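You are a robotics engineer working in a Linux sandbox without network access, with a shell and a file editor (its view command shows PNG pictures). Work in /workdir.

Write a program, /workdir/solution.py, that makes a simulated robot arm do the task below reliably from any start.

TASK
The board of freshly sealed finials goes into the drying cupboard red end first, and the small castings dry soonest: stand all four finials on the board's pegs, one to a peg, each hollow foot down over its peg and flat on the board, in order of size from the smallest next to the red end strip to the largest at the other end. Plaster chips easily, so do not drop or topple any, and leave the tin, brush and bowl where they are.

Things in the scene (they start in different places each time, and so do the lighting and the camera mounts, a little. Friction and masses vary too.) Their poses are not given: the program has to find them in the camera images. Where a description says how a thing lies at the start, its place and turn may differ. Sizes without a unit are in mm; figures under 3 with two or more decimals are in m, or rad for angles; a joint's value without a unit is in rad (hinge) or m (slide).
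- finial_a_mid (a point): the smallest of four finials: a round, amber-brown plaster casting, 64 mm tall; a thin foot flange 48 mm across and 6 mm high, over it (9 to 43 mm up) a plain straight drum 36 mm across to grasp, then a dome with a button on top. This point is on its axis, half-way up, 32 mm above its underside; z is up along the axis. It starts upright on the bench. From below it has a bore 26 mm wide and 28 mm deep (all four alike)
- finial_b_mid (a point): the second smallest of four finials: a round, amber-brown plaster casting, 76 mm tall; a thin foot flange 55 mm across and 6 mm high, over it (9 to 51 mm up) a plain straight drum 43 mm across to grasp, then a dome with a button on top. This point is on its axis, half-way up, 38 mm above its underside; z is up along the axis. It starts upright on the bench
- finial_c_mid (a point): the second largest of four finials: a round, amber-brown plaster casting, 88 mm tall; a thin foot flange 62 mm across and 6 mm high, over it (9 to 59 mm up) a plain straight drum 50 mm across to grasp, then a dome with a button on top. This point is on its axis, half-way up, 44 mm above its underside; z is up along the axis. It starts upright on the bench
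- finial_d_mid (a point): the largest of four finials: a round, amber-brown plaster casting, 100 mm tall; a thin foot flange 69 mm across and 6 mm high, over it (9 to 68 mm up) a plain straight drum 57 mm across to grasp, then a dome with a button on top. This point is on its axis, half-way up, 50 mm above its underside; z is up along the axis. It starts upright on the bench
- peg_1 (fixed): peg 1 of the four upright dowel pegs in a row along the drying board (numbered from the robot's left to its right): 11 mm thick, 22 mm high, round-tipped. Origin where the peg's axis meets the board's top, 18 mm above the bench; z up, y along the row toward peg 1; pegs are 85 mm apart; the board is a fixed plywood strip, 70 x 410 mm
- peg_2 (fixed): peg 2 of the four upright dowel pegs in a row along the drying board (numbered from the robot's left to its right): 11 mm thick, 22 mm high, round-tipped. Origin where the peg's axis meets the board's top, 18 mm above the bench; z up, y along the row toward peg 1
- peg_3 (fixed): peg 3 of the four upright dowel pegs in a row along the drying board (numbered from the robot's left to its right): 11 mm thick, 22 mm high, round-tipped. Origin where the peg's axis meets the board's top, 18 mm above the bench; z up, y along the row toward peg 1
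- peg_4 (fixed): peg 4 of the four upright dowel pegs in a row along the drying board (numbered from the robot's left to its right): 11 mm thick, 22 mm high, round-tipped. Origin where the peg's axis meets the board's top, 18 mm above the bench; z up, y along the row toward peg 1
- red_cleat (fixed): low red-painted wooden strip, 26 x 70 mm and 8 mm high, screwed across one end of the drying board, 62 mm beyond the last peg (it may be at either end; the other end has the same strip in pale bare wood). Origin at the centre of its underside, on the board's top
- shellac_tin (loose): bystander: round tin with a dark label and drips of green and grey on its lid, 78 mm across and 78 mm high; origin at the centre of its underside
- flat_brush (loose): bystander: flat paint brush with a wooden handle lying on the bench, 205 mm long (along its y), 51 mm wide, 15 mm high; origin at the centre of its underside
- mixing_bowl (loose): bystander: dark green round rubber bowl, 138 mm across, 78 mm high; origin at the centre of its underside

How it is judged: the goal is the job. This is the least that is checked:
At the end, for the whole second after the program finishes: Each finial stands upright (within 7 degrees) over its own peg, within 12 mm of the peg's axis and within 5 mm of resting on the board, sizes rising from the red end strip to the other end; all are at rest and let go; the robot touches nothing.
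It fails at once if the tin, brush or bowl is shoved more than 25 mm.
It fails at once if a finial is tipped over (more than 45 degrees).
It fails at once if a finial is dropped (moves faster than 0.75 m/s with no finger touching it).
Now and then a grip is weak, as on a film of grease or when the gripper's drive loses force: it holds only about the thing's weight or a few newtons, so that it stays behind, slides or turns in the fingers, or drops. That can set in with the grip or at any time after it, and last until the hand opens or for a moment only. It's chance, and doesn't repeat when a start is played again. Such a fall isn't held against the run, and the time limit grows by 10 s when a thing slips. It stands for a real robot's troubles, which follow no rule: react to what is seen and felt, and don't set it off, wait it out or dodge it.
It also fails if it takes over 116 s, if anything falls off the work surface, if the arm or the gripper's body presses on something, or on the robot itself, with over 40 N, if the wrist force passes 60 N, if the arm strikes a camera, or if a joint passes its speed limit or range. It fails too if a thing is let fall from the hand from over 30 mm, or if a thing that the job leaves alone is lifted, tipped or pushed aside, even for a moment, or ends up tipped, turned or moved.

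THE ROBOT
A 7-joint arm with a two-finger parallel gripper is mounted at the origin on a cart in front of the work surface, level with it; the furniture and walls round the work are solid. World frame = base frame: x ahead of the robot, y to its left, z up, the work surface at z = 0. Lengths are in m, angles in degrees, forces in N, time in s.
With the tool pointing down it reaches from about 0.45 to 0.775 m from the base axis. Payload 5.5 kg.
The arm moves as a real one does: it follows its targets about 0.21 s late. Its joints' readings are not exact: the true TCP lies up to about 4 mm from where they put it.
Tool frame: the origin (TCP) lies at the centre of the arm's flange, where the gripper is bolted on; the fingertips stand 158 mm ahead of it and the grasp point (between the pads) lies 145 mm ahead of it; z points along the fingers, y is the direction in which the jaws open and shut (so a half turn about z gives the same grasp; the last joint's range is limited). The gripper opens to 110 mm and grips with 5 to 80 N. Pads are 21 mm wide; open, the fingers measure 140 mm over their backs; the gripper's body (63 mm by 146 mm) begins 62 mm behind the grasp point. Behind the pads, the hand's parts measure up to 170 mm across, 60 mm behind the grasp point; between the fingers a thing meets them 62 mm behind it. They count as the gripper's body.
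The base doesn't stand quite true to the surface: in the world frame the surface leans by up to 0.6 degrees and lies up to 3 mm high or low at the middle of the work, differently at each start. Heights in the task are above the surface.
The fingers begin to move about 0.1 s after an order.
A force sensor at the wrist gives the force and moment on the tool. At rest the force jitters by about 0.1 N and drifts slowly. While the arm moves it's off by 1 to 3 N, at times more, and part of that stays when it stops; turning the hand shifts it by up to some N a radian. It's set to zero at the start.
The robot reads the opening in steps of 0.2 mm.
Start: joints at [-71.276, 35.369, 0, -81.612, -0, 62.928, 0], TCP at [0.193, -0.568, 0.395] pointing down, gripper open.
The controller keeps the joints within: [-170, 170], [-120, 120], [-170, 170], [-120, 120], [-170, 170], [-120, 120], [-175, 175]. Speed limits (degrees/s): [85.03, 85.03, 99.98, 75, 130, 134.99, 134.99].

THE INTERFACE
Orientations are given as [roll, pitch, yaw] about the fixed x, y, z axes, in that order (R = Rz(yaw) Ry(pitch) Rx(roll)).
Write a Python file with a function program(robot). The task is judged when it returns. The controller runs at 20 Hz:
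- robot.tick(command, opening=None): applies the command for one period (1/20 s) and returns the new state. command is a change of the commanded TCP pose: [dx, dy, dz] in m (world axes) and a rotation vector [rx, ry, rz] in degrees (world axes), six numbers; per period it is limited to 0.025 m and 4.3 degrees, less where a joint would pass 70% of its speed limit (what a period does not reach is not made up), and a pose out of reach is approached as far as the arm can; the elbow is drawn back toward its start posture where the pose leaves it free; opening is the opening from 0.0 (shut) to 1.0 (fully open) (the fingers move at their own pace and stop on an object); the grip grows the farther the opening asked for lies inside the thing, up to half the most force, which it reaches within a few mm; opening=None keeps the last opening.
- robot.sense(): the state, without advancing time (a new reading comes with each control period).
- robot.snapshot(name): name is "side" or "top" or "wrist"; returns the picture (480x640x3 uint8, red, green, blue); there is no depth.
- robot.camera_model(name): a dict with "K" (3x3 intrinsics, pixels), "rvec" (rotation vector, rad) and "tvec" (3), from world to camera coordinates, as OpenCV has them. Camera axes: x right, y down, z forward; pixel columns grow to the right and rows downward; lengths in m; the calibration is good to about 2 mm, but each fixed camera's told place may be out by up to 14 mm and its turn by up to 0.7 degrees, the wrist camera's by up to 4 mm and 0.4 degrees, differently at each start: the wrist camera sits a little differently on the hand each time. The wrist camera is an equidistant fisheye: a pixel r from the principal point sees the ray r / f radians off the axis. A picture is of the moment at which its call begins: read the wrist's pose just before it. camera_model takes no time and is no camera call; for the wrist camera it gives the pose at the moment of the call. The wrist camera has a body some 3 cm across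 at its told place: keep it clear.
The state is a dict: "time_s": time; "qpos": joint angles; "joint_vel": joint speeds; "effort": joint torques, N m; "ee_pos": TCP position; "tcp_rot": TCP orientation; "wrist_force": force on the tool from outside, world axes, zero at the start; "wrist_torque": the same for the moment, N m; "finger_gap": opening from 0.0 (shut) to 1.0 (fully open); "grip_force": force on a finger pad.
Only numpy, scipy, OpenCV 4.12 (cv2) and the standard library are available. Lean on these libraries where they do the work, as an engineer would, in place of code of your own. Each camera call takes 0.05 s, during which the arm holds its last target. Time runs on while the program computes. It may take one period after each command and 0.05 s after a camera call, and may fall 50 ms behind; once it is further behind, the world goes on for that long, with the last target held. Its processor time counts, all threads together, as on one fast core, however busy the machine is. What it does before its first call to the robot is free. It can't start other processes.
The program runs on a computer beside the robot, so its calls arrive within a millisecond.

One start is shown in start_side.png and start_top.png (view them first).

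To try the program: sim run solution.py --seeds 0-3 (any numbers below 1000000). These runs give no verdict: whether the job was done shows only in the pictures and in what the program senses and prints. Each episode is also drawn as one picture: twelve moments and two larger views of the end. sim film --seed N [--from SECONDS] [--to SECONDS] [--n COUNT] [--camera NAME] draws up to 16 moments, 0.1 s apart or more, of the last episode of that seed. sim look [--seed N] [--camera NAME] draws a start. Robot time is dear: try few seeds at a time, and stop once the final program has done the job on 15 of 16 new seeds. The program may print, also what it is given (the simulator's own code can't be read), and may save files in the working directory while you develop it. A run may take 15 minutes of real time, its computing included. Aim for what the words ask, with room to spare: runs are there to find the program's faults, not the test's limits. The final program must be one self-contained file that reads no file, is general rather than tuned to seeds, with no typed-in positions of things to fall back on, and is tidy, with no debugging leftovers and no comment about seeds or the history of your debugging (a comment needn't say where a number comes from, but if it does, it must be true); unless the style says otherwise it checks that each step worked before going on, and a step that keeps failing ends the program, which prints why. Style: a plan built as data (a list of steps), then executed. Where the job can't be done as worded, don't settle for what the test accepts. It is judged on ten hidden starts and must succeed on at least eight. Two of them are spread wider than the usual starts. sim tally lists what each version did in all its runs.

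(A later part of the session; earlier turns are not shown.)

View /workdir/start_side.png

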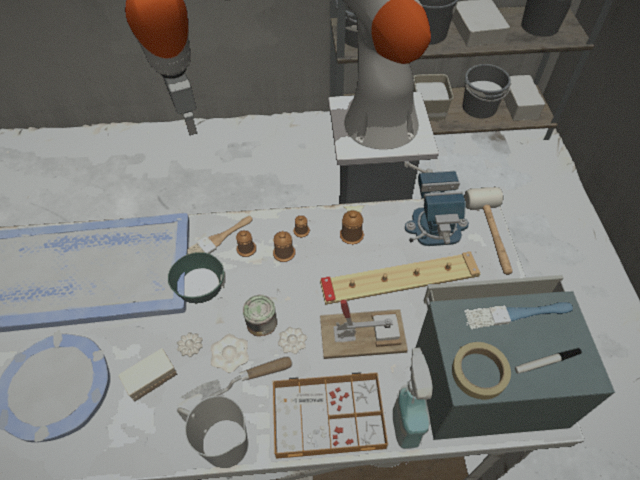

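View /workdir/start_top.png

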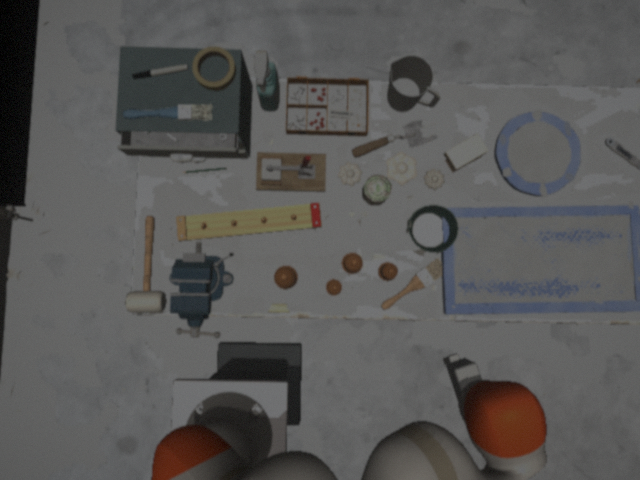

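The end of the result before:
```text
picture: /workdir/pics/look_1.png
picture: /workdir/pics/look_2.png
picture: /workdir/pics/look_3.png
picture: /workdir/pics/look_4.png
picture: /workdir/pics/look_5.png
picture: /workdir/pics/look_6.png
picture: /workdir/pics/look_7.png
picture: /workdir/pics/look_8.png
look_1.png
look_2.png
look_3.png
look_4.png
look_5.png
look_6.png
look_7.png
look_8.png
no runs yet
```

```bash
cd /workdir; python3 -c "
import cv2,numpy as np
I=[cv2.imread(f'pics/look_{i}.png') for i in range(1,9)]
print([i.shape for i in I])
cv2.imwrite('m.png',np.vstack([np.hstack(I[0:2]),np.hstack(I[2:4]),np.hstack(I[4:6])]))
"
```

View /workdir/m.png

View /workdir/pics/look_7.png

View /workdir/pics/look_8.png

```text
[(480, 640, 3), (480, 640, 3), (480, 640, 3), (480, 640, 3), (480, 640, 3), (480, 640, 3), (480, 640, 3), (480, 640, 3)]
```

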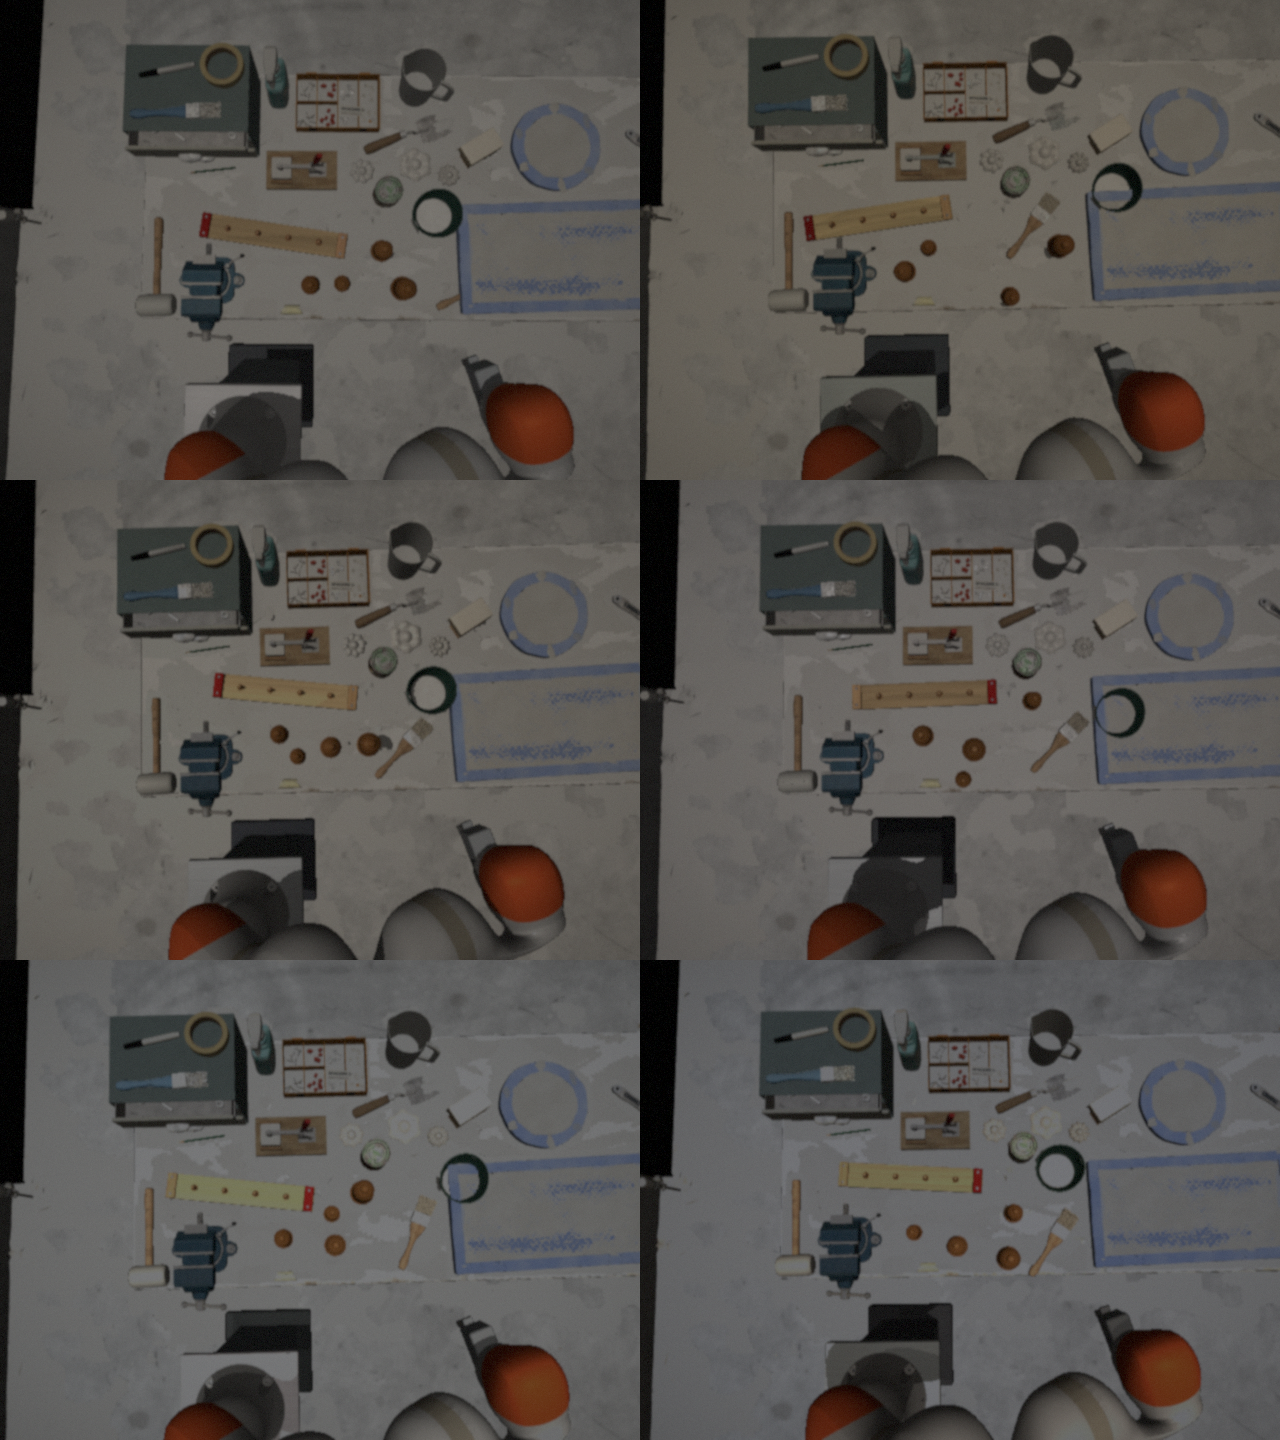

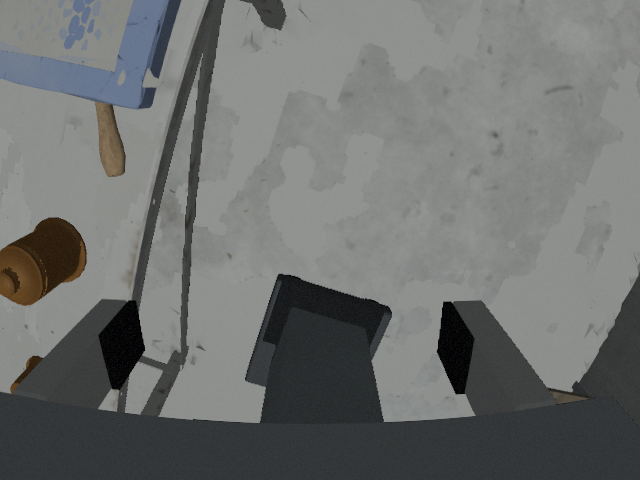

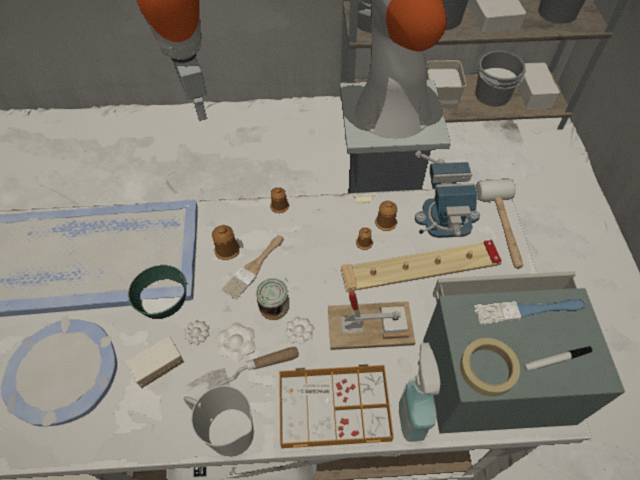

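```bash
cd /workdir; mkdir -p d; cat > probe.py <<'E'
import numpy as np, cv2, pickle, time
from scipy.spatial.transform import Rotation as Ro
def program(robot):
    s=robot.sense(); print(s)
    out={}
    for n in ['top','side','wrist']:
        m=robot.camera_model(n); im=robot.snapshot(n); out[n]=(m,im)
        R=cv2.Rodrigues(np.array(m['rvec'],float))[0]; c=-R.T@np.array(m['tvec']).ravel()
        print(n,m,c,R.T)
    Rt=Ro.from_euler('xyz',s['tcp_rot'],degrees=True).as_matrix()
    print('cam in tool',Rt.T@(c-s['ee_pos']),Rt.T@R.T, Rt)
    pickle.dump(out,open('d/probe0.pkl','wb'))
E
sim run probe.py --seeds 0
```

```text
seed 0: ran (1.45 s)
  peaks (forces smoothed over 0.04 s; joint_speed as a share of its limit): {'wrist_N': 0.03, 'joint_speed': 0.0}
  printed:
    {'time_s': 0.0, 'qpos': array([-7.12776726e+01,  3.53677333e+01,  3.29331389e-03, -8.16114278e+01,
           -2.61486175e-06,  6.29234599e+01,  3.24720175e-03]), 'joint_vel': array([-0.11459215, -0.04425299, -0.10291021,  0.00282234,  0.06688196,
            0.17943487,  0.01761799]), 'effort': array([-1.28625713e-01, -5.99214588e+01, -5.25538560e-01,  2.47494043e+01,
           -6.44255802e-01, -1.33366647e-02,  4.04390265e-02]), 'ee_pos': array([ 0.19254673, -0.56804176,  0.39502426]), 'tcp_rot': array([1.79998091e+02, 9.73789518e-02, 1.08721764e+02]), 'wrist_force': array([0., 0., 0.]), 'wrist_torque': array([-0.0024041 , -0.00155506, -0.00361615]), 'grip_force': 0.0, 'finger_gap': 1.0001266968325793}
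    top {'K': array([[490.45772703,   0.        , 323.49255032],
           [  0.        , 490.45772703, 242.16129529],
           [  0.        ,   0.        ,   1.        ]]), 'rvec': array([ 2.17534477, -2.18229754,  0.08162792]), 'tvec': array([-0.21615527,  0.54852961,  1.33945232])} [ 0.44003242 -0.22373182  1.37769949] [[-0.00301112 -0.99685212  0.07922613]
     [-0.99998518  0.00336094  0.00428248]
     [-0.00453527 -0.07921206 -0.99684747]]
    side {'K': array([[525.71600012,   0.        , 323.15072588],
           [  0.        , 525.71600012, 239.85649361],
           [  0.        ,   0.        ,   1.        ]]), 'rvec': array([ 1.93559014,  1.79014607, -0.56450794]), 'tvec': array([ 0.2057409 , -0.3970048 ,  1.66909954])} [ 1.26276923 -0.30519787  1.13934347] [[ 7.79742713e-02  8.16580906e-01 -5.71940239e-01]
     [ 9.96955370e-01 -6.38343051e-02  4.47791432e-02]
     [ 5.63856215e-05 -5.73690513e-01 -8.19072153e-01]]
    wrist {'K': array([[440.64858481,   0.        , 320.8401386 ],
           [  0.        , 440.64858481, 234.30647238],
           [  0.        ,   0.        ,   1.        ]]), 'rvec': array([-0.49703835,  3.02145589,  0.44552097]), 'tvec': array([-0.01315533,  0.53765545,  0.55354628])} [ 0.20358453 -0.64321794  0.37481188] [[-9.47307075e-01 -3.06715289e-01 -9.23852648e-02]
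     [-3.20326864e-01  9.06987045e-01  2.73432259e-01]
     [-7.36160397e-05  2.88617796e-01 -9.57444391e-01]]
    cam in tool [-0.07470686 -0.01367641  0.02033892] [[ 6.82028106e-04  9.56952273e-01  2.90244520e-01]
     [-9.99999767e-01  6.41310911e-04  2.35401559e-04]
     [ 3.91310789e-05 -2.90244613e-01  9.56952487e-01]] [[-3.20972300e-01  9.47088407e-01  5.77082279e-04]
     [ 9.47087057e-01  3.20972817e-01 -1.59895822e-03]
     [-1.69958251e-03  3.33258620e-05 -9.99998555e-01]]
1 run
```

```bash
cd /workdir; cat > probe.py <<'E'
import numpy as np, cv2, pickle, time, os
from scipy.spatial.transform import Rotation as Ro
def program(robot):
    s=robot.sense()
    out=[]
    def shot(n):
        s=robot.sense(); m=robot.camera_model(n); im=robot.snapshot(n); out.append((n,m,im,s))
    shot('top');shot('side');shot('wrist')
    P=[np.array(s['ee_pos']),Ro.from_euler('xyz',s['tcp_rot'],degrees=True)]
    def go(p,yaw):
        p=np.array(p);R=Ro.from_euler('xyz',[180,0,yaw],degrees=True)
        d=p-P[0]; r=(R*P[1].inv()).as_rotvec(degrees=True)
        n=int(max(np.linalg.norm(d)/0.28,np.linalg.norm(r)/70,0.3)*1.57*20)+1
        u=np.diff(0.5-0.5*np.cos(np.linspace(0,np.pi,n+1)))
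        for k in u: robot.tick(np.r_[d*k,r*k])
        e=[]
        for k in range(14):
            s=robot.tick(np.zeros(6)); e.append(round(1000*np.linalg.norm(s['ee_pos']-p),1))
        print(s['time_s'],e,(s['ee_pos']-p).round(4),s['tcp_rot'].round(2),s['qpos'].round(0),s['wrist_force'].round(2))
        P[0]=p;P[1]=R
        shot('wrist')
    go([0.52,-0.3,0.5],180)
    go([0.55,-0.05,0.5],180)
    go([0.57,0.03,0.36],180)
    go([0.5,-0.2,0.36],180)
    go([0.5,-0.2,0.36],90)
    go([0.58,0.0,0.36],90)
    shot('top');shot('side')
    k=len([f for f in os.listdir('d') if f.startswith('p_')])
    pickle.dump(out,open('d/p_%d_%d.pkl'%(k,int(out[0][2].sum())%1000),'wb'))
E
sim run probe.py --seeds 0-2; ls d
```

```text
seed 0: ran (15.55 s)
  peaks (forces smoothed over 0.04 s; joint_speed as a share of its limit): {'wrist_N': 1.66, 'joint_speed': 0.46}
  printed:
    3.3 [np.float64(6.6), np.float64(4.3), np.float64(2.7), np.float64(1.7), np.float64(1.1), np.float64(0.7), np.float64(0.4), np.float64(0.2), np.float64(0.2), np.float64(0.1), np.float64(0.1), np.float64(0.0), np.float64(0.1), np.float64(0.1)] [-0. -0. -0.] [-1.8e+02 -1.0e-02  1.8e+02] [-37.  31.  11. -74.  -6.  76. -26.] [-9.14 -4.22 -0.29]
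    5.5 [np.float64(10.4), np.float64(6.8), np.float64(4.3), np.float64(2.7), np.float64(1.7), np.float64(1.0), np.float64(0.6), np.float64(0.4), np.float64(0.2), np.float64(0.2), np.float64(0.1), np.float64(0.1), np.float64(0.0), np.float64(0.0)] [ 0. -0. -0.] [-180.   -0. -180.] [-11.  24.   9. -83.  -4.  73.  -2.] [-9.64 -4.48 -0.17]
    7.2 [np.float64(14.7), np.float64(9.6), np.float64(6.0), np.float64(3.8), np.float64(2.3), np.float64(1.4), np.float64(0.9), np.float64(0.5), np.float64(0.3), np.float64(0.2), np.float64(0.1), np.float64(0.0), np.float64(0.0), np.float64(0.0)] [-0.  0. -0.] [-180.     -0.   -179.99] [ -1.  34.   5. -89.  -3.  57.   6.] [-9.63 -3.91 -0.22]
    9.3 [np.float64(11.4), np.float64(7.4), np.float64(4.6), np.float64(3.0), np.float64(1.9), np.float64(1.1), np.float64(0.7), np.float64(0.5), np.float64(0.3), np.float64(0.2), np.float64(0.1), np.float64(0.1), np.float64(0.1), np.float64(0.0)] [ 0.  0. -0.] [-180.   -0. -180.] [-22.  31.   1. -95.  -0.  54. -21.] [-9.56 -4.38  0.05]
    12.1 [np.float64(0.0), np.float64(0.0), np.float64(0.1), np.float64(0.0), np.float64(0.0), np.float64(0.1), np.float64(0.0), np.float64(0.0), np.float64(0.0), np.float64(0.1), np.float64(0.0), np.float64(0.0), np.float64(0.0), np.float64(0.0)] [-0.  0. -0.] [ 1.800e+02 -1.000e-02  9.001e+01] [-13.  31. -12. -95.   8.  54.  62.] [ 2.76 -0.84 -0.21]
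    14.1 [np.float64(11.8), np.float64(7.7), np.float64(4.9), np.float64(3.0), np.float64(1.9), np.float64(1.2), np.float64(0.8), np.float64(0.5), np.float64(0.3), np.float64(0.2), np.float64(0.1), np.float64(0.1), np.float64(0.0), np.float64(0.1)] [-0. -0. -0.] [-1.7999e+02 -1.0000e-02  9.0000e+01] [  3.  35.  -4. -87.   3.  57.  88.] [ 2.48 -0.78  0.1 ]
seed 1: ran (15.55 s)
  peaks (forces smoothed over 0.04 s; joint_speed as a share of its limit): {'wrist_N': 1.66, 'joint_speed': 0.46}
  printed:
    3.3 [np.float64(6.5), np.float64(4.3), np.float64(2.7), np.float64(1.7), np.float64(1.1), np.float64(0.6), np.float64(0.4), np.float64(0.3), np.float64(0.2), np.float64(0.1), np.float64(0.1), np.float64(0.1), np.float64(0.1), np.float64(0.0)] [-0. -0. -0.] [-180.    0.  180.] [-37.  31.  11. -74.  -6.  76. -26.] [1.75 6.63 0.06]
    5.5 [np.float64(10.4), np.float64(6.8), np.float64(4.3), np.float64(2.7), np.float64(1.7), np.float64(1.1), np.float64(0.7), np.float64(0.4), np.float64(0.2), np.float64(0.2), np.float64(0.1), np.float64(0.1), np.float64(0.1), np.float64(0.0)] [ 0. -0.  0.] [-1.8e+02  1.0e-02 -1.8e+02] [-11.  24.   9. -83.  -4.  73.  -2.] [2.23 6.81 0.32]
    7.2 [np.float64(14.7), np.float64(9.6), np.float64(6.1), np.float64(3.9), np.float64(2.4), np.float64(1.5), np.float64(0.9), np.float64(0.6), np.float64(0.4), np.float64(0.2), np.float64(0.2), np.float64(0.1), np.float64(0.1), np.float64(0.0)] [-0. -0.  0.] [180.  -0. 180.] [ -1.  34.   5. -89.  -3.  57.   6.] [2.33 6.69 0.08]
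    9.3 [np.float64(11.3), np.float64(7.4), np.float64(4.7), np.float64(2.9), np.float64(1.8), np.float64(1.1), np.float64(0.7), np.float64(0.4), np.float64(0.2), np.float64(0.2), np.float64(0.1), np.float64(0.1), np.float64(0.0), np.float64(0.1)] [0. 0. 0.] [-1.8e+02  1.0e-02  1.8e+02] [-22.  31.   1. -95.  -0.  54. -21.] [2.16 6.82 0.12]
    12.1 [np.float64(0.0), np.float64(0.0), np.float64(0.0), np.float64(0.0), np.float64(0.0), np.float64(0.0), np.float64(0.0), np.float64(0.0), np.float64(0.0), np.float64(0.0), np.float64(0.0), np.float64(0.0), np.float64(0.0), np.float64(0.0)] [-0.  0.  0.] [-180.      0.     90.01] [-13.  31. -12. -95.   8.  54.  62.] [-1.49 -0.82 -0.35]
    14.1 [np.float64(11.8), np.float64(7.7), np.float64(4.9), np.float64(3.0), np.float64(1.9), np.float64(1.2), np.float64(0.8), np.float64(0.5), np.float64(0.3), np.float64(0.2), np.float64(0.2), np.float64(0.1), np.float64(0.1), np.float64(0.1)] [ 0.     -0.0001  0.    ] [180.     0.    89.99] [  3.  35.  -4. -87.   3.  57.  88.] [-1.68 -0.4  -0.28]
seed 2: ran (15.55 s)
  peaks (forces smoothed over 0.04 s; joint_speed as a share of its limit): {'wrist_N': 1.67, 'joint_speed': 0.46}
  printed:
    3.3 [np.float64(6.6), np.float64(4.3), np.float64(2.7), np.float64(1.8), np.float64(1.1), np.float64(0.7), np.float64(0.4), np.float64(0.3), np.float64(0.2), np.float64(0.2), np.float64(0.1), np.float64(0.1), np.float64(0.1), np.float64(0.1)] [-0.0001 -0.     -0.    ] [180.     0.   179.99] [-37.  31.  11. -74.  -6.  76. -26.] [-0.24  2.2  -0.25]
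    5.5 [np.float64(10.4), np.float64(6.8), np.float64(4.3), np.float64(2.7), np.float64(1.7), np.float64(1.1), np.float64(0.7), np.float64(0.4), np.float64(0.3), np.float64(0.2), np.float64(0.1), np.float64(0.1), np.float64(0.1), np.float64(0.0)] [-0. -0. -0.] [180.     0.   179.99] [-11.  24.   9. -83.  -4.  73.  -2.] [-0.52  2.19  0.  ]
    7.2 [np.float64(14.7), np.float64(9.6), np.float64(6.2), np.float64(3.9), np.float64(2.4), np.float64(1.5), np.float64(0.9), np.float64(0.6), np.float64(0.4), np.float64(0.2), np.float64(0.1), np.float64(0.1), np.float64(0.1), np.float64(0.1)] [-0.     -0.0001  0.    ] [-180.      0.    179.99] [ -1.  34.   5. -89.  -3.  57.   6.] [-0.32  2.17  0.24]
    9.3 [np.float64(11.3), np.float64(7.4), np.float64(4.7), np.float64(2.9), np.float64(1.8), np.float64(1.1), np.float64(0.7), np.float64(0.4), np.float64(0.2), np.float64(0.2), np.float64(0.1), np.float64(0.1), np.float64(0.0), np.float64(0.0)] [-0.  0.  0.] [-180.    0.  180.] [-22.  31.   1. -95.  -0.  54. -21.] [-0.16  2.27 -0.23]
    12.1 [np.float64(0.0), np.float64(0.0), np.float64(0.0), np.float64(0.0), np.float64(0.1), np.float64(0.0), np.float64(0.1), np.float64(0.1), np.float64(0.0), np.float64(0.0), np.float64(0.1), np.float64(0.1), np.float64(0.1), np.float64(0.0)] [-0.  0.  0.] [180.   0.  90.] [-13.  31. -12. -95.   8.  54.  62.] [-0.05 -0.77 -0.02]
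    14.1 [np.float64(11.8), np.float64(7.7), np.float64(4.9), np.float64(3.1), np.float64(1.9), np.float64(1.2), np.float64(0.8), np.float64(0.5), np.float64(0.3), np.float64(0.2), np.float64(0.1), np.float64(0.1), np.float64(0.1), np.float64(0.1)] [-0.0001 -0.      0.0001] [180.   0.  90.] [  3.  35.  -4. -87.   3.  57.  88.] [ 0.08 -0.78 -0.29]
seed 0 drawn, picture: /workdir/pics/film_4_0.png
seed 1 drawn, picture: /workdir/pics/film_4_1.png
seed 2 drawn, picture: /workdir/pics/film_4_2.png
3 run
p_0_768.pkl
p_1_380.pkl
p_2_195.pkl
probe0.pkl
```

```bash
cd /workdir; python3 -c "
import cv2,numpy as np,pickle,glob
for k,f in enumerate(sorted(glob.glob('d/p_*'))):
    o=pickle.load(open(f,'rb')); I=[x[2][...,::-1] for x in o[3:9]]
    cv2.imwrite(f'm{k}.png',np.vstack([np.hstack(I[0:2]),np.hstack(I[2:4]),np.hstack(I[4:6])]))
"
```

View /workdir/m0.png

View /workdir/m1.png

View /workdir/m2.png

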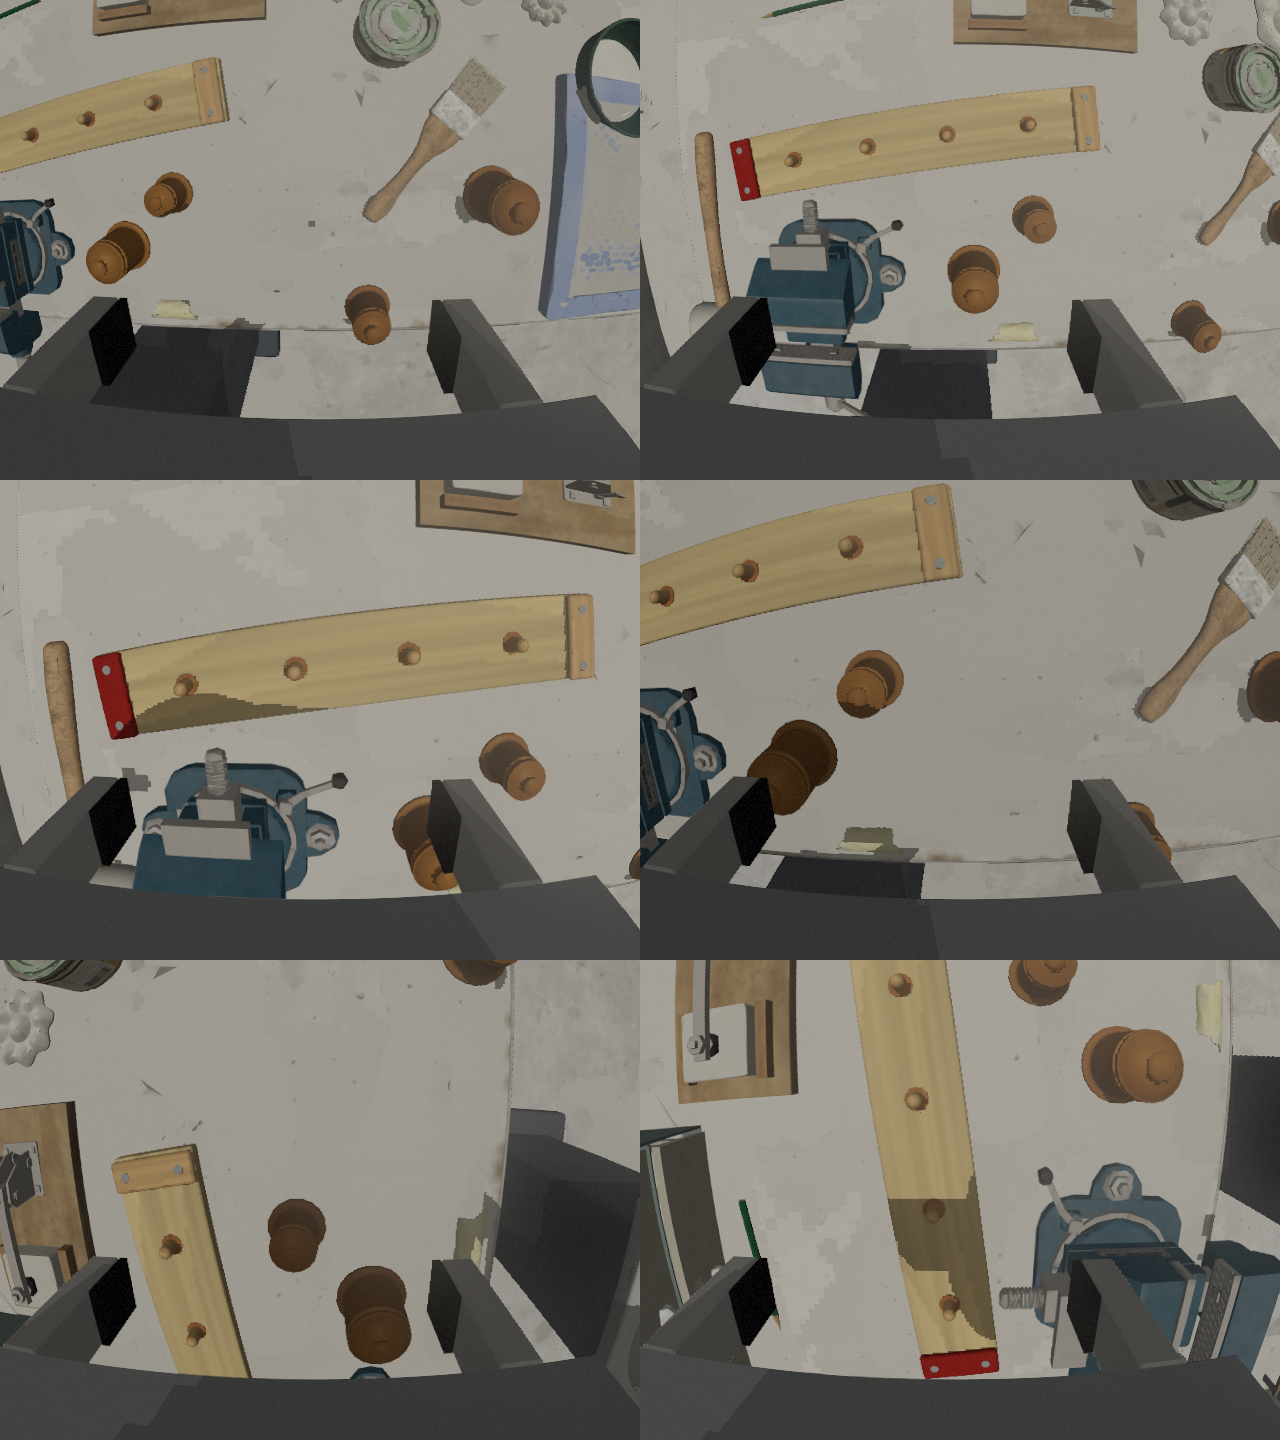

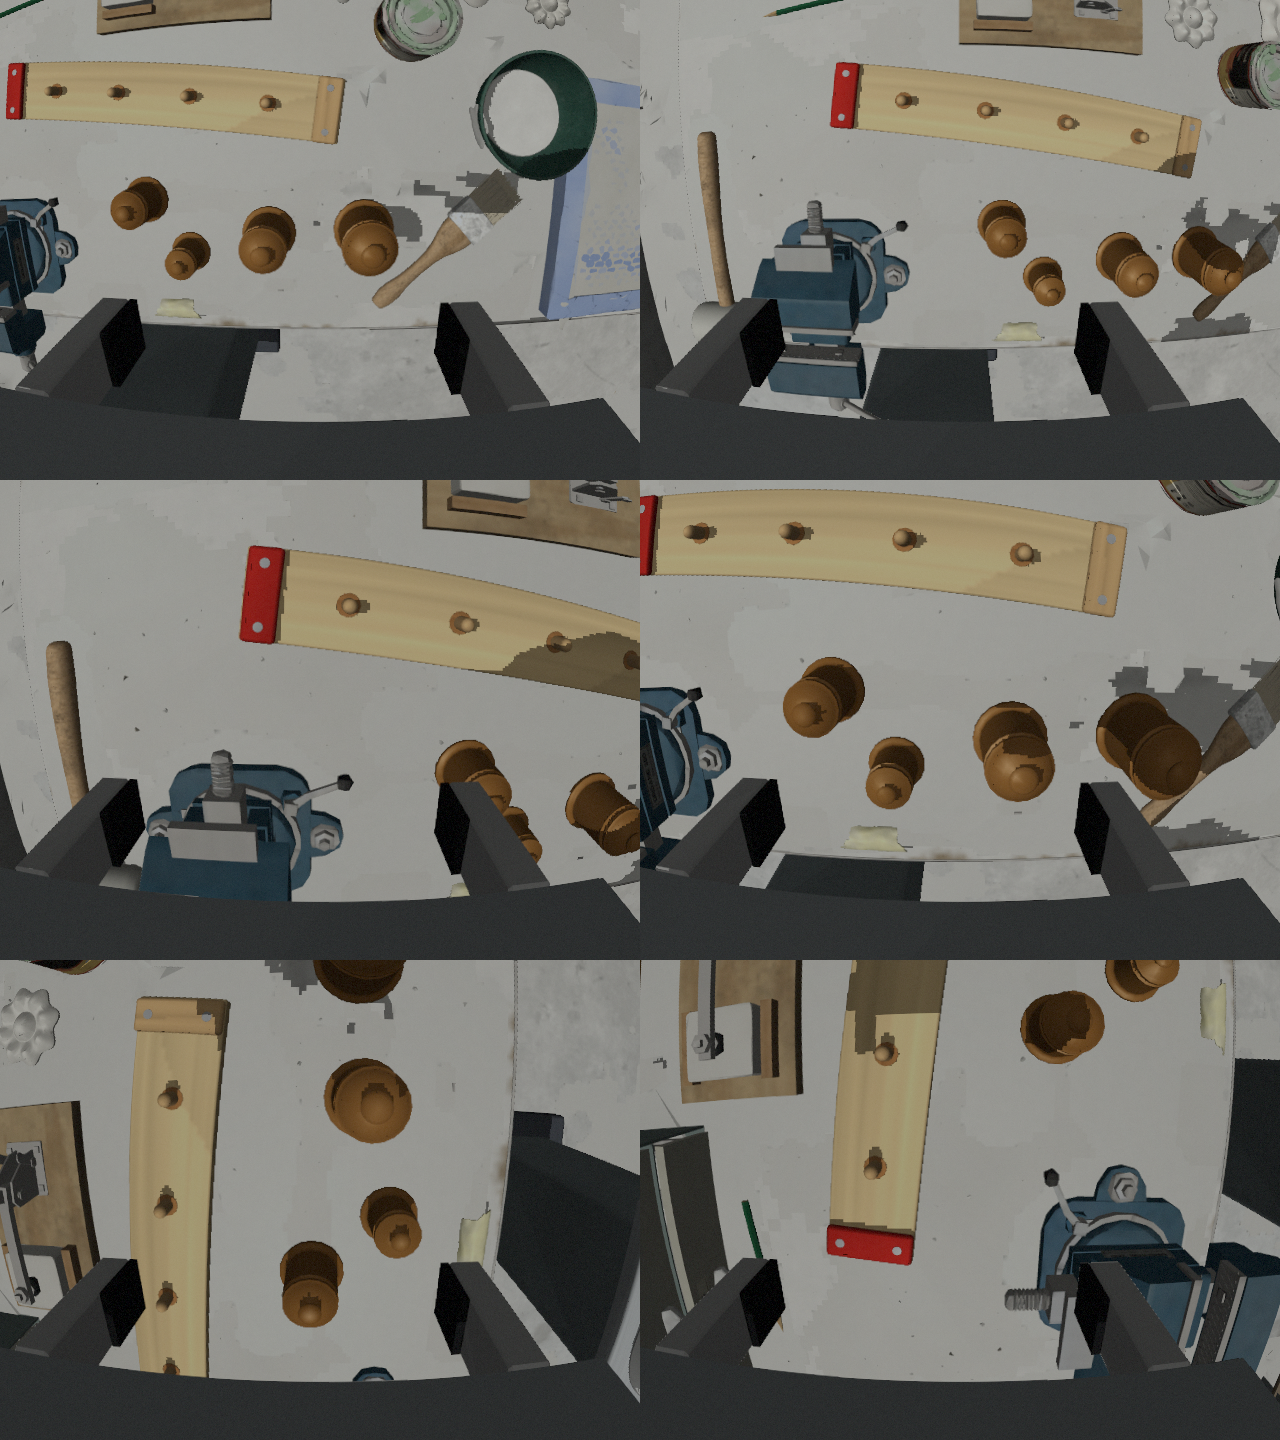

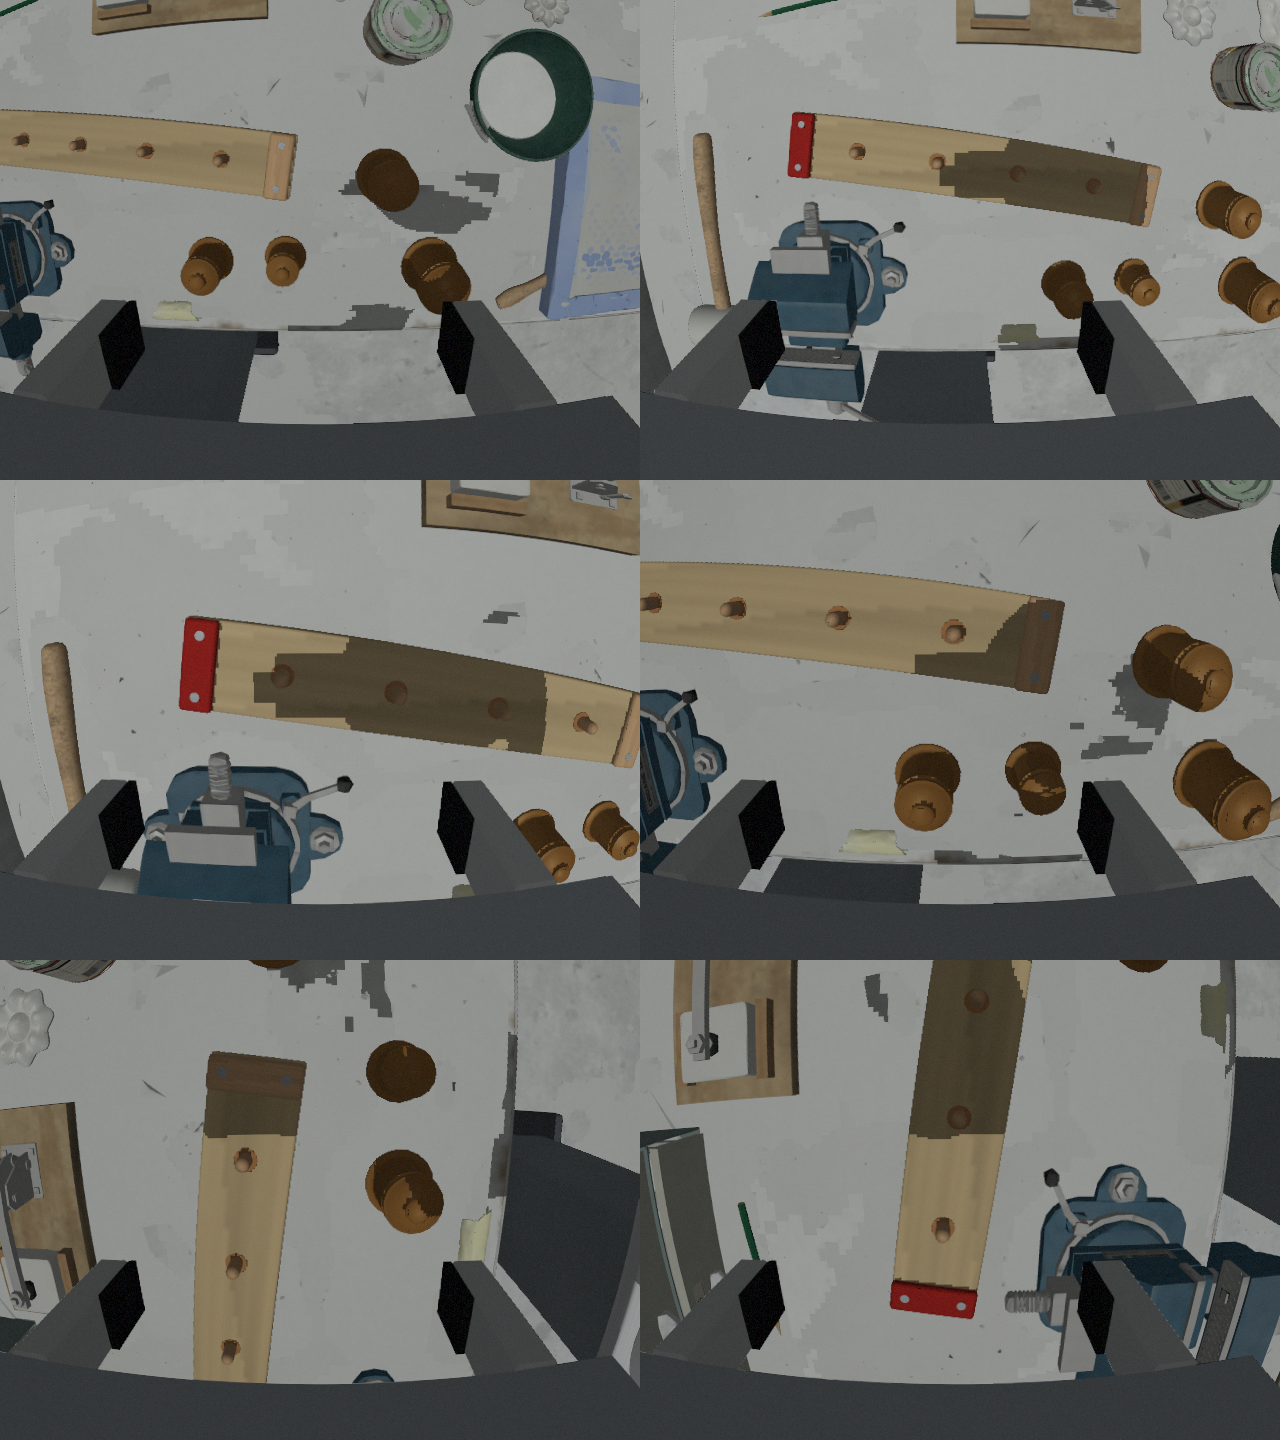

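```bash
cd /workdir; cat > an.py <<'E'
import cv2,numpy as np,pickle,glob
D=[pickle.load(open(f,'rb')) for f in sorted(glob.glob('d/p_*'))]
def wb(im):
    f=im.astype(np.float32)+1
    g=np.median((f/f.mean(2,keepdims=True)).reshape(-1,3)[::7],0)
    return f/g
def ray(m,uv,fish):
    K=m['K'];R=cv2.Rodrigues(m['rvec'])[0];c=-R.T@m['tvec']
    x=(np.array(uv,float)-K[:2,2])/K[0,0]
    if fish:
        t=np.linalg.norm(x);d=np.r_[x/t*np.sin(t),np.cos(t)]
    else: d=np.r_[x,1];d/=np.linalg.norm(d)
    return c,R.T@d
def tri(obs):
    A=np.zeros((3,3));b=np.zeros(3)
    for c,d in obs:
        M=np.eye(3)-np.outer(d,d);A+=M;b+=M@c
    return np.linalg.solve(A,b)
if __name__=='__main__':
    o=D[0]
    print('screw tip',tri([ray(o[4][1],(170,201),1),ray(o[5][1],(216,269),1),ray(o[8][1],(360,338),1)]))
    print('knob',tri([ray(o[4][1],(257,225),1),ray(o[5][1],(340,300),1),ray(o[8][1],(405,215),1)]))
    print('anvil corner',tri([ray(o[4][1],(187,247),1),ray(o[5][1],(249,346),1)]))
    print('jaw',tri([ray(o[4][1],(215,347),1),ray(o[8][1],(590,288),1)]))
    print('body',tri([ray(o[4][1],(204,298),1),ray(o[8][1],(530,297),1)]))
    rows=[]
    for o,k in [(D[0],5),(D[2],5),(D[1],6),(D[1],0),(D[0],1)]:
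        f=wb(cv2.GaussianBlur(o[k][2],(0,0),0.8)); L=np.log(f)
        a=L[...,0]-L[...,1]; b=L[...,1]-L[...,2]
        rows.append(np.hstack([cv2.applyColorMap(np.clip(x/0.9*255,0,255).astype(np.uint8),cv2.COLORMAP_TURBO) for x in (a,b)]))
    cv2.imwrite('m0.png',np.vstack(rows[:3]));cv2.imwrite('m1.png',np.vstack(rows[3:]))
E
python3 an.py
```

View /workdir/m0.png

View /workdir/m1.png

```text
screw tip [0.53624955 0.08751356 0.06443297]
knob [0.50530292 0.00166213 0.04553554]
anvil corner [0.49668929 0.06251227 0.09827048]
jaw [0.37436156 0.04662813 0.08342918]
body [0.42658376 0.0535459  0.07853515]
```

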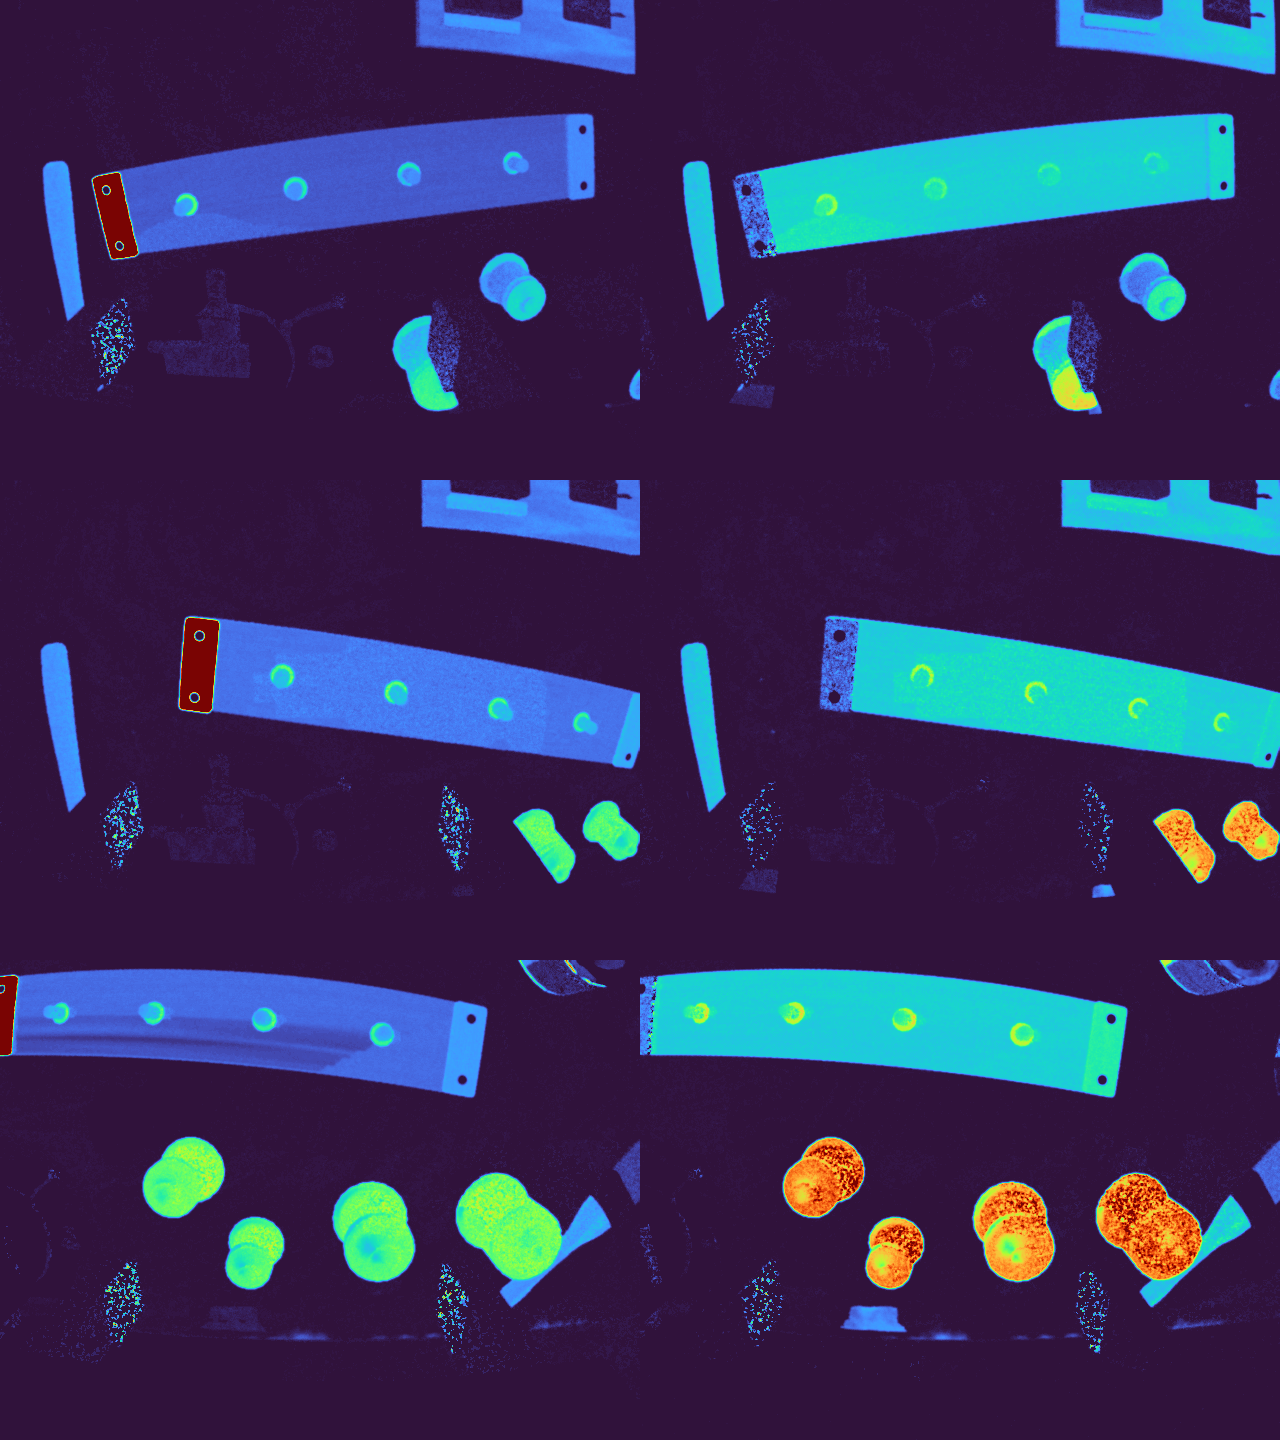

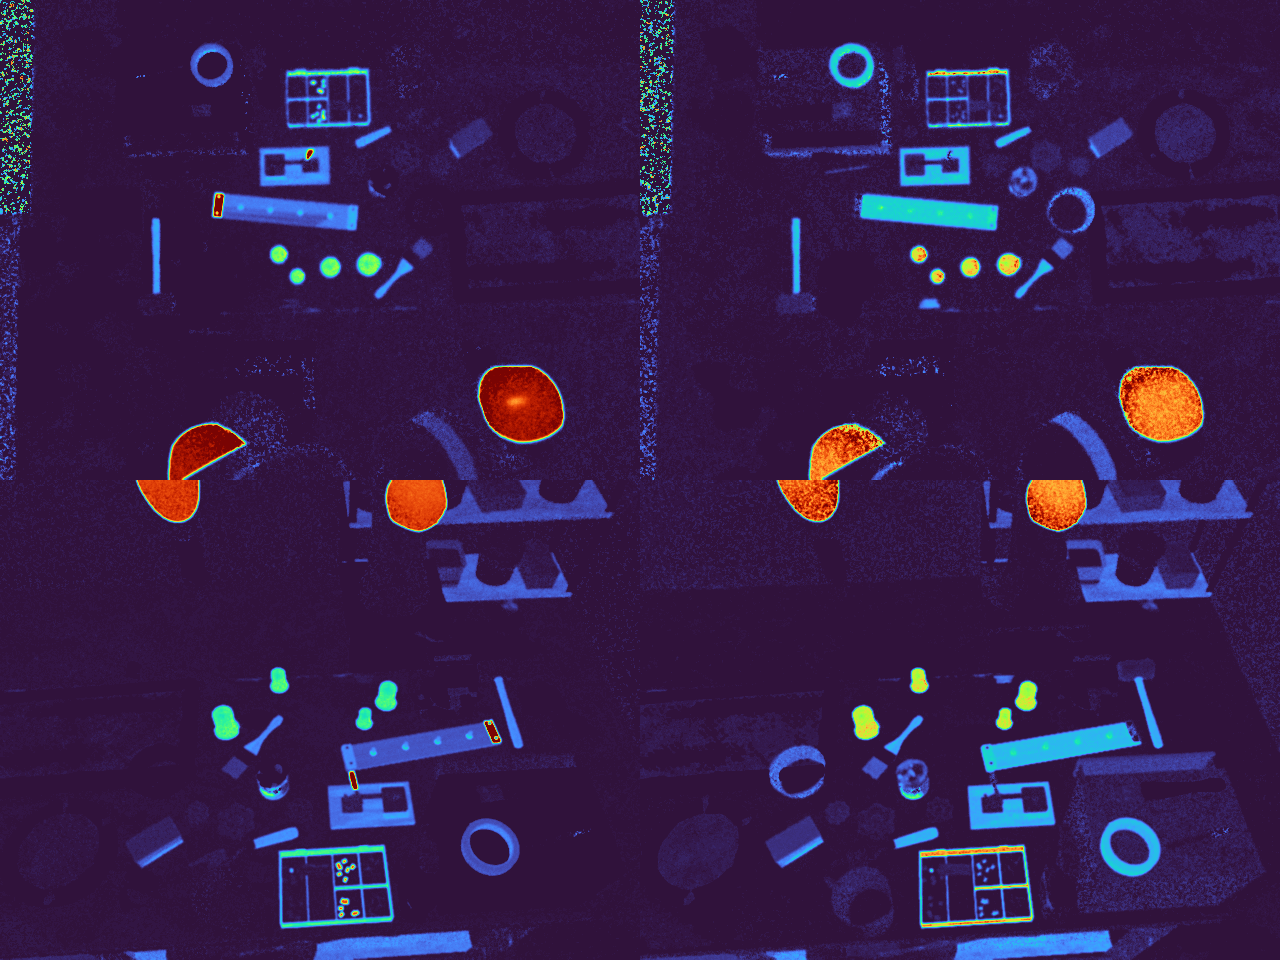

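```bash
cd /workdir; cat > an2.py <<'E'
from an import *
from scipy.spatial.transform import Rotation as Ro
def z(im,x,y,w=160,h=160,g=1.6): return cv2.resize(np.clip(im[y:y+h,x:x+w,::-1]*g,0,255).astype(np.uint8),None,fx=3,fy=3,interpolation=cv2.INTER_CUBIC)
a=[z(D[2][2][2],0,180),z(D[2][6][2],480,230),z(D[0][8][2],410,30),z(D[1][7][2],230,240),z(D[0][6][2],10,270,g=3.),z(D[0][6][2],410,270,g=3.)]
cv2.imwrite('m0.png',np.vstack([np.hstack(a[:3]),np.hstack(a[3:])]))
for o in D:
    im=np.max([x[2] for x in o[3:9]],0).max(2)
    mk=(cv2.medianBlur(im,3)<32).astype(np.uint8)
    n,m,_,s=o[5];Rt=Ro.from_euler('xyz',s['tcp_rot'],degrees=True).as_matrix()
    print(m['K'].ravel().round(1),im[350,120],im[350,80],im[450,300])
    for c in cv2.findContours(mk,0,1)[0]:
        if cv2.contourArea(c)<500: continue
        P=cv2.approxPolyDP(c,1.5,True)[:,0]
        for p in P:
            c0,d=ray(m,p,1);c0=Rt.T@(c0-s['ee_pos']);d=Rt.T@d
            y=0.055*np.sign(d[1]);print(p,(1000*(c0+d*(y-c0[1])/d[1])).round(1),end='; ')
        print()
    print(c0)
E
python3 an2.py
```

View /workdir/m0.png

```text
[440.6   0.  320.8   0.  440.6 234.3   0.    0.    1. ] 12 64 67
[125 298] [-12.   55.  150.6]; [119 299] [-13.7  55.  146. ]; [ 89 331] [-13.8  55.  123. ]; [103 384] [  5.6  55.  123.1]; [110 383] [  8.2  55.  127.4]; [135 347] [  8.3  55.  151. ]; 
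[-0.07473581 -0.01366294  0.02029425]
[440.6   0.  320.8   0.  440.6 234.3   0.    0.    1. ] 11 58 51
[445 303] [-11.6 -55.  149.5]; [440 308] [ -7.2 -55.  154.6]; [435 354] [ 11.1 -55.  153.6]; [451 392] [ 11.1 -55.  130.3]; [458 393] [  6.9 -55.  124.1]; [460 391] [  5.1 -55.  122.8]; [469 339] [-13. -55. 123.]; [452 309] [-13.3 -55.  141.4]; 
[132 299] [ -9.1  55.  156. ]; [123 306] [-10.1  55.  147.9]; [100 332] [-10.1  55.  129. ]; [107 367] [  2.4  55.  128.1]; [113 385] [ 10.1  55.  128.9]; [119 385] [ 12.8  55.  132.7]; [144 348] [ 13.1  55.  158.4]; [136 301] [ -6.9  55.  159. ]; 
[-0.07471753 -0.01360798  0.02030794]
[440.6   0.  320.8   0.  440.6 234.3   0.    0.    1. ] 19 73 66
[445 302] [-12.  -55.  149.4]; [442 311] [ -7.5 -55.  151.5]; [438 353] [  8.4 -55.  149.9]; [455 392] [  8.3 -55.  126.5]; [463 393] [  3.8 -55.  119.9]; [473 338] [-15. -55. 120.]; [450 302] [-14.5 -55.  144.1]; 
[134 301] [ -7.6  55.  157.5]; [126 303] [ -9.9  55.  150.8]; [ 99 334] [ -9.8  55.  128.3]; [109 379] [  6.7  55.  127.5]; [113 388] [ 11.1  55.  128.5]; [120 387] [ 14.   55.  133.1]; [144 349] [ 13.6  55.  158.3]; 
[-0.0747114  -0.01369975  0.02030411]
```

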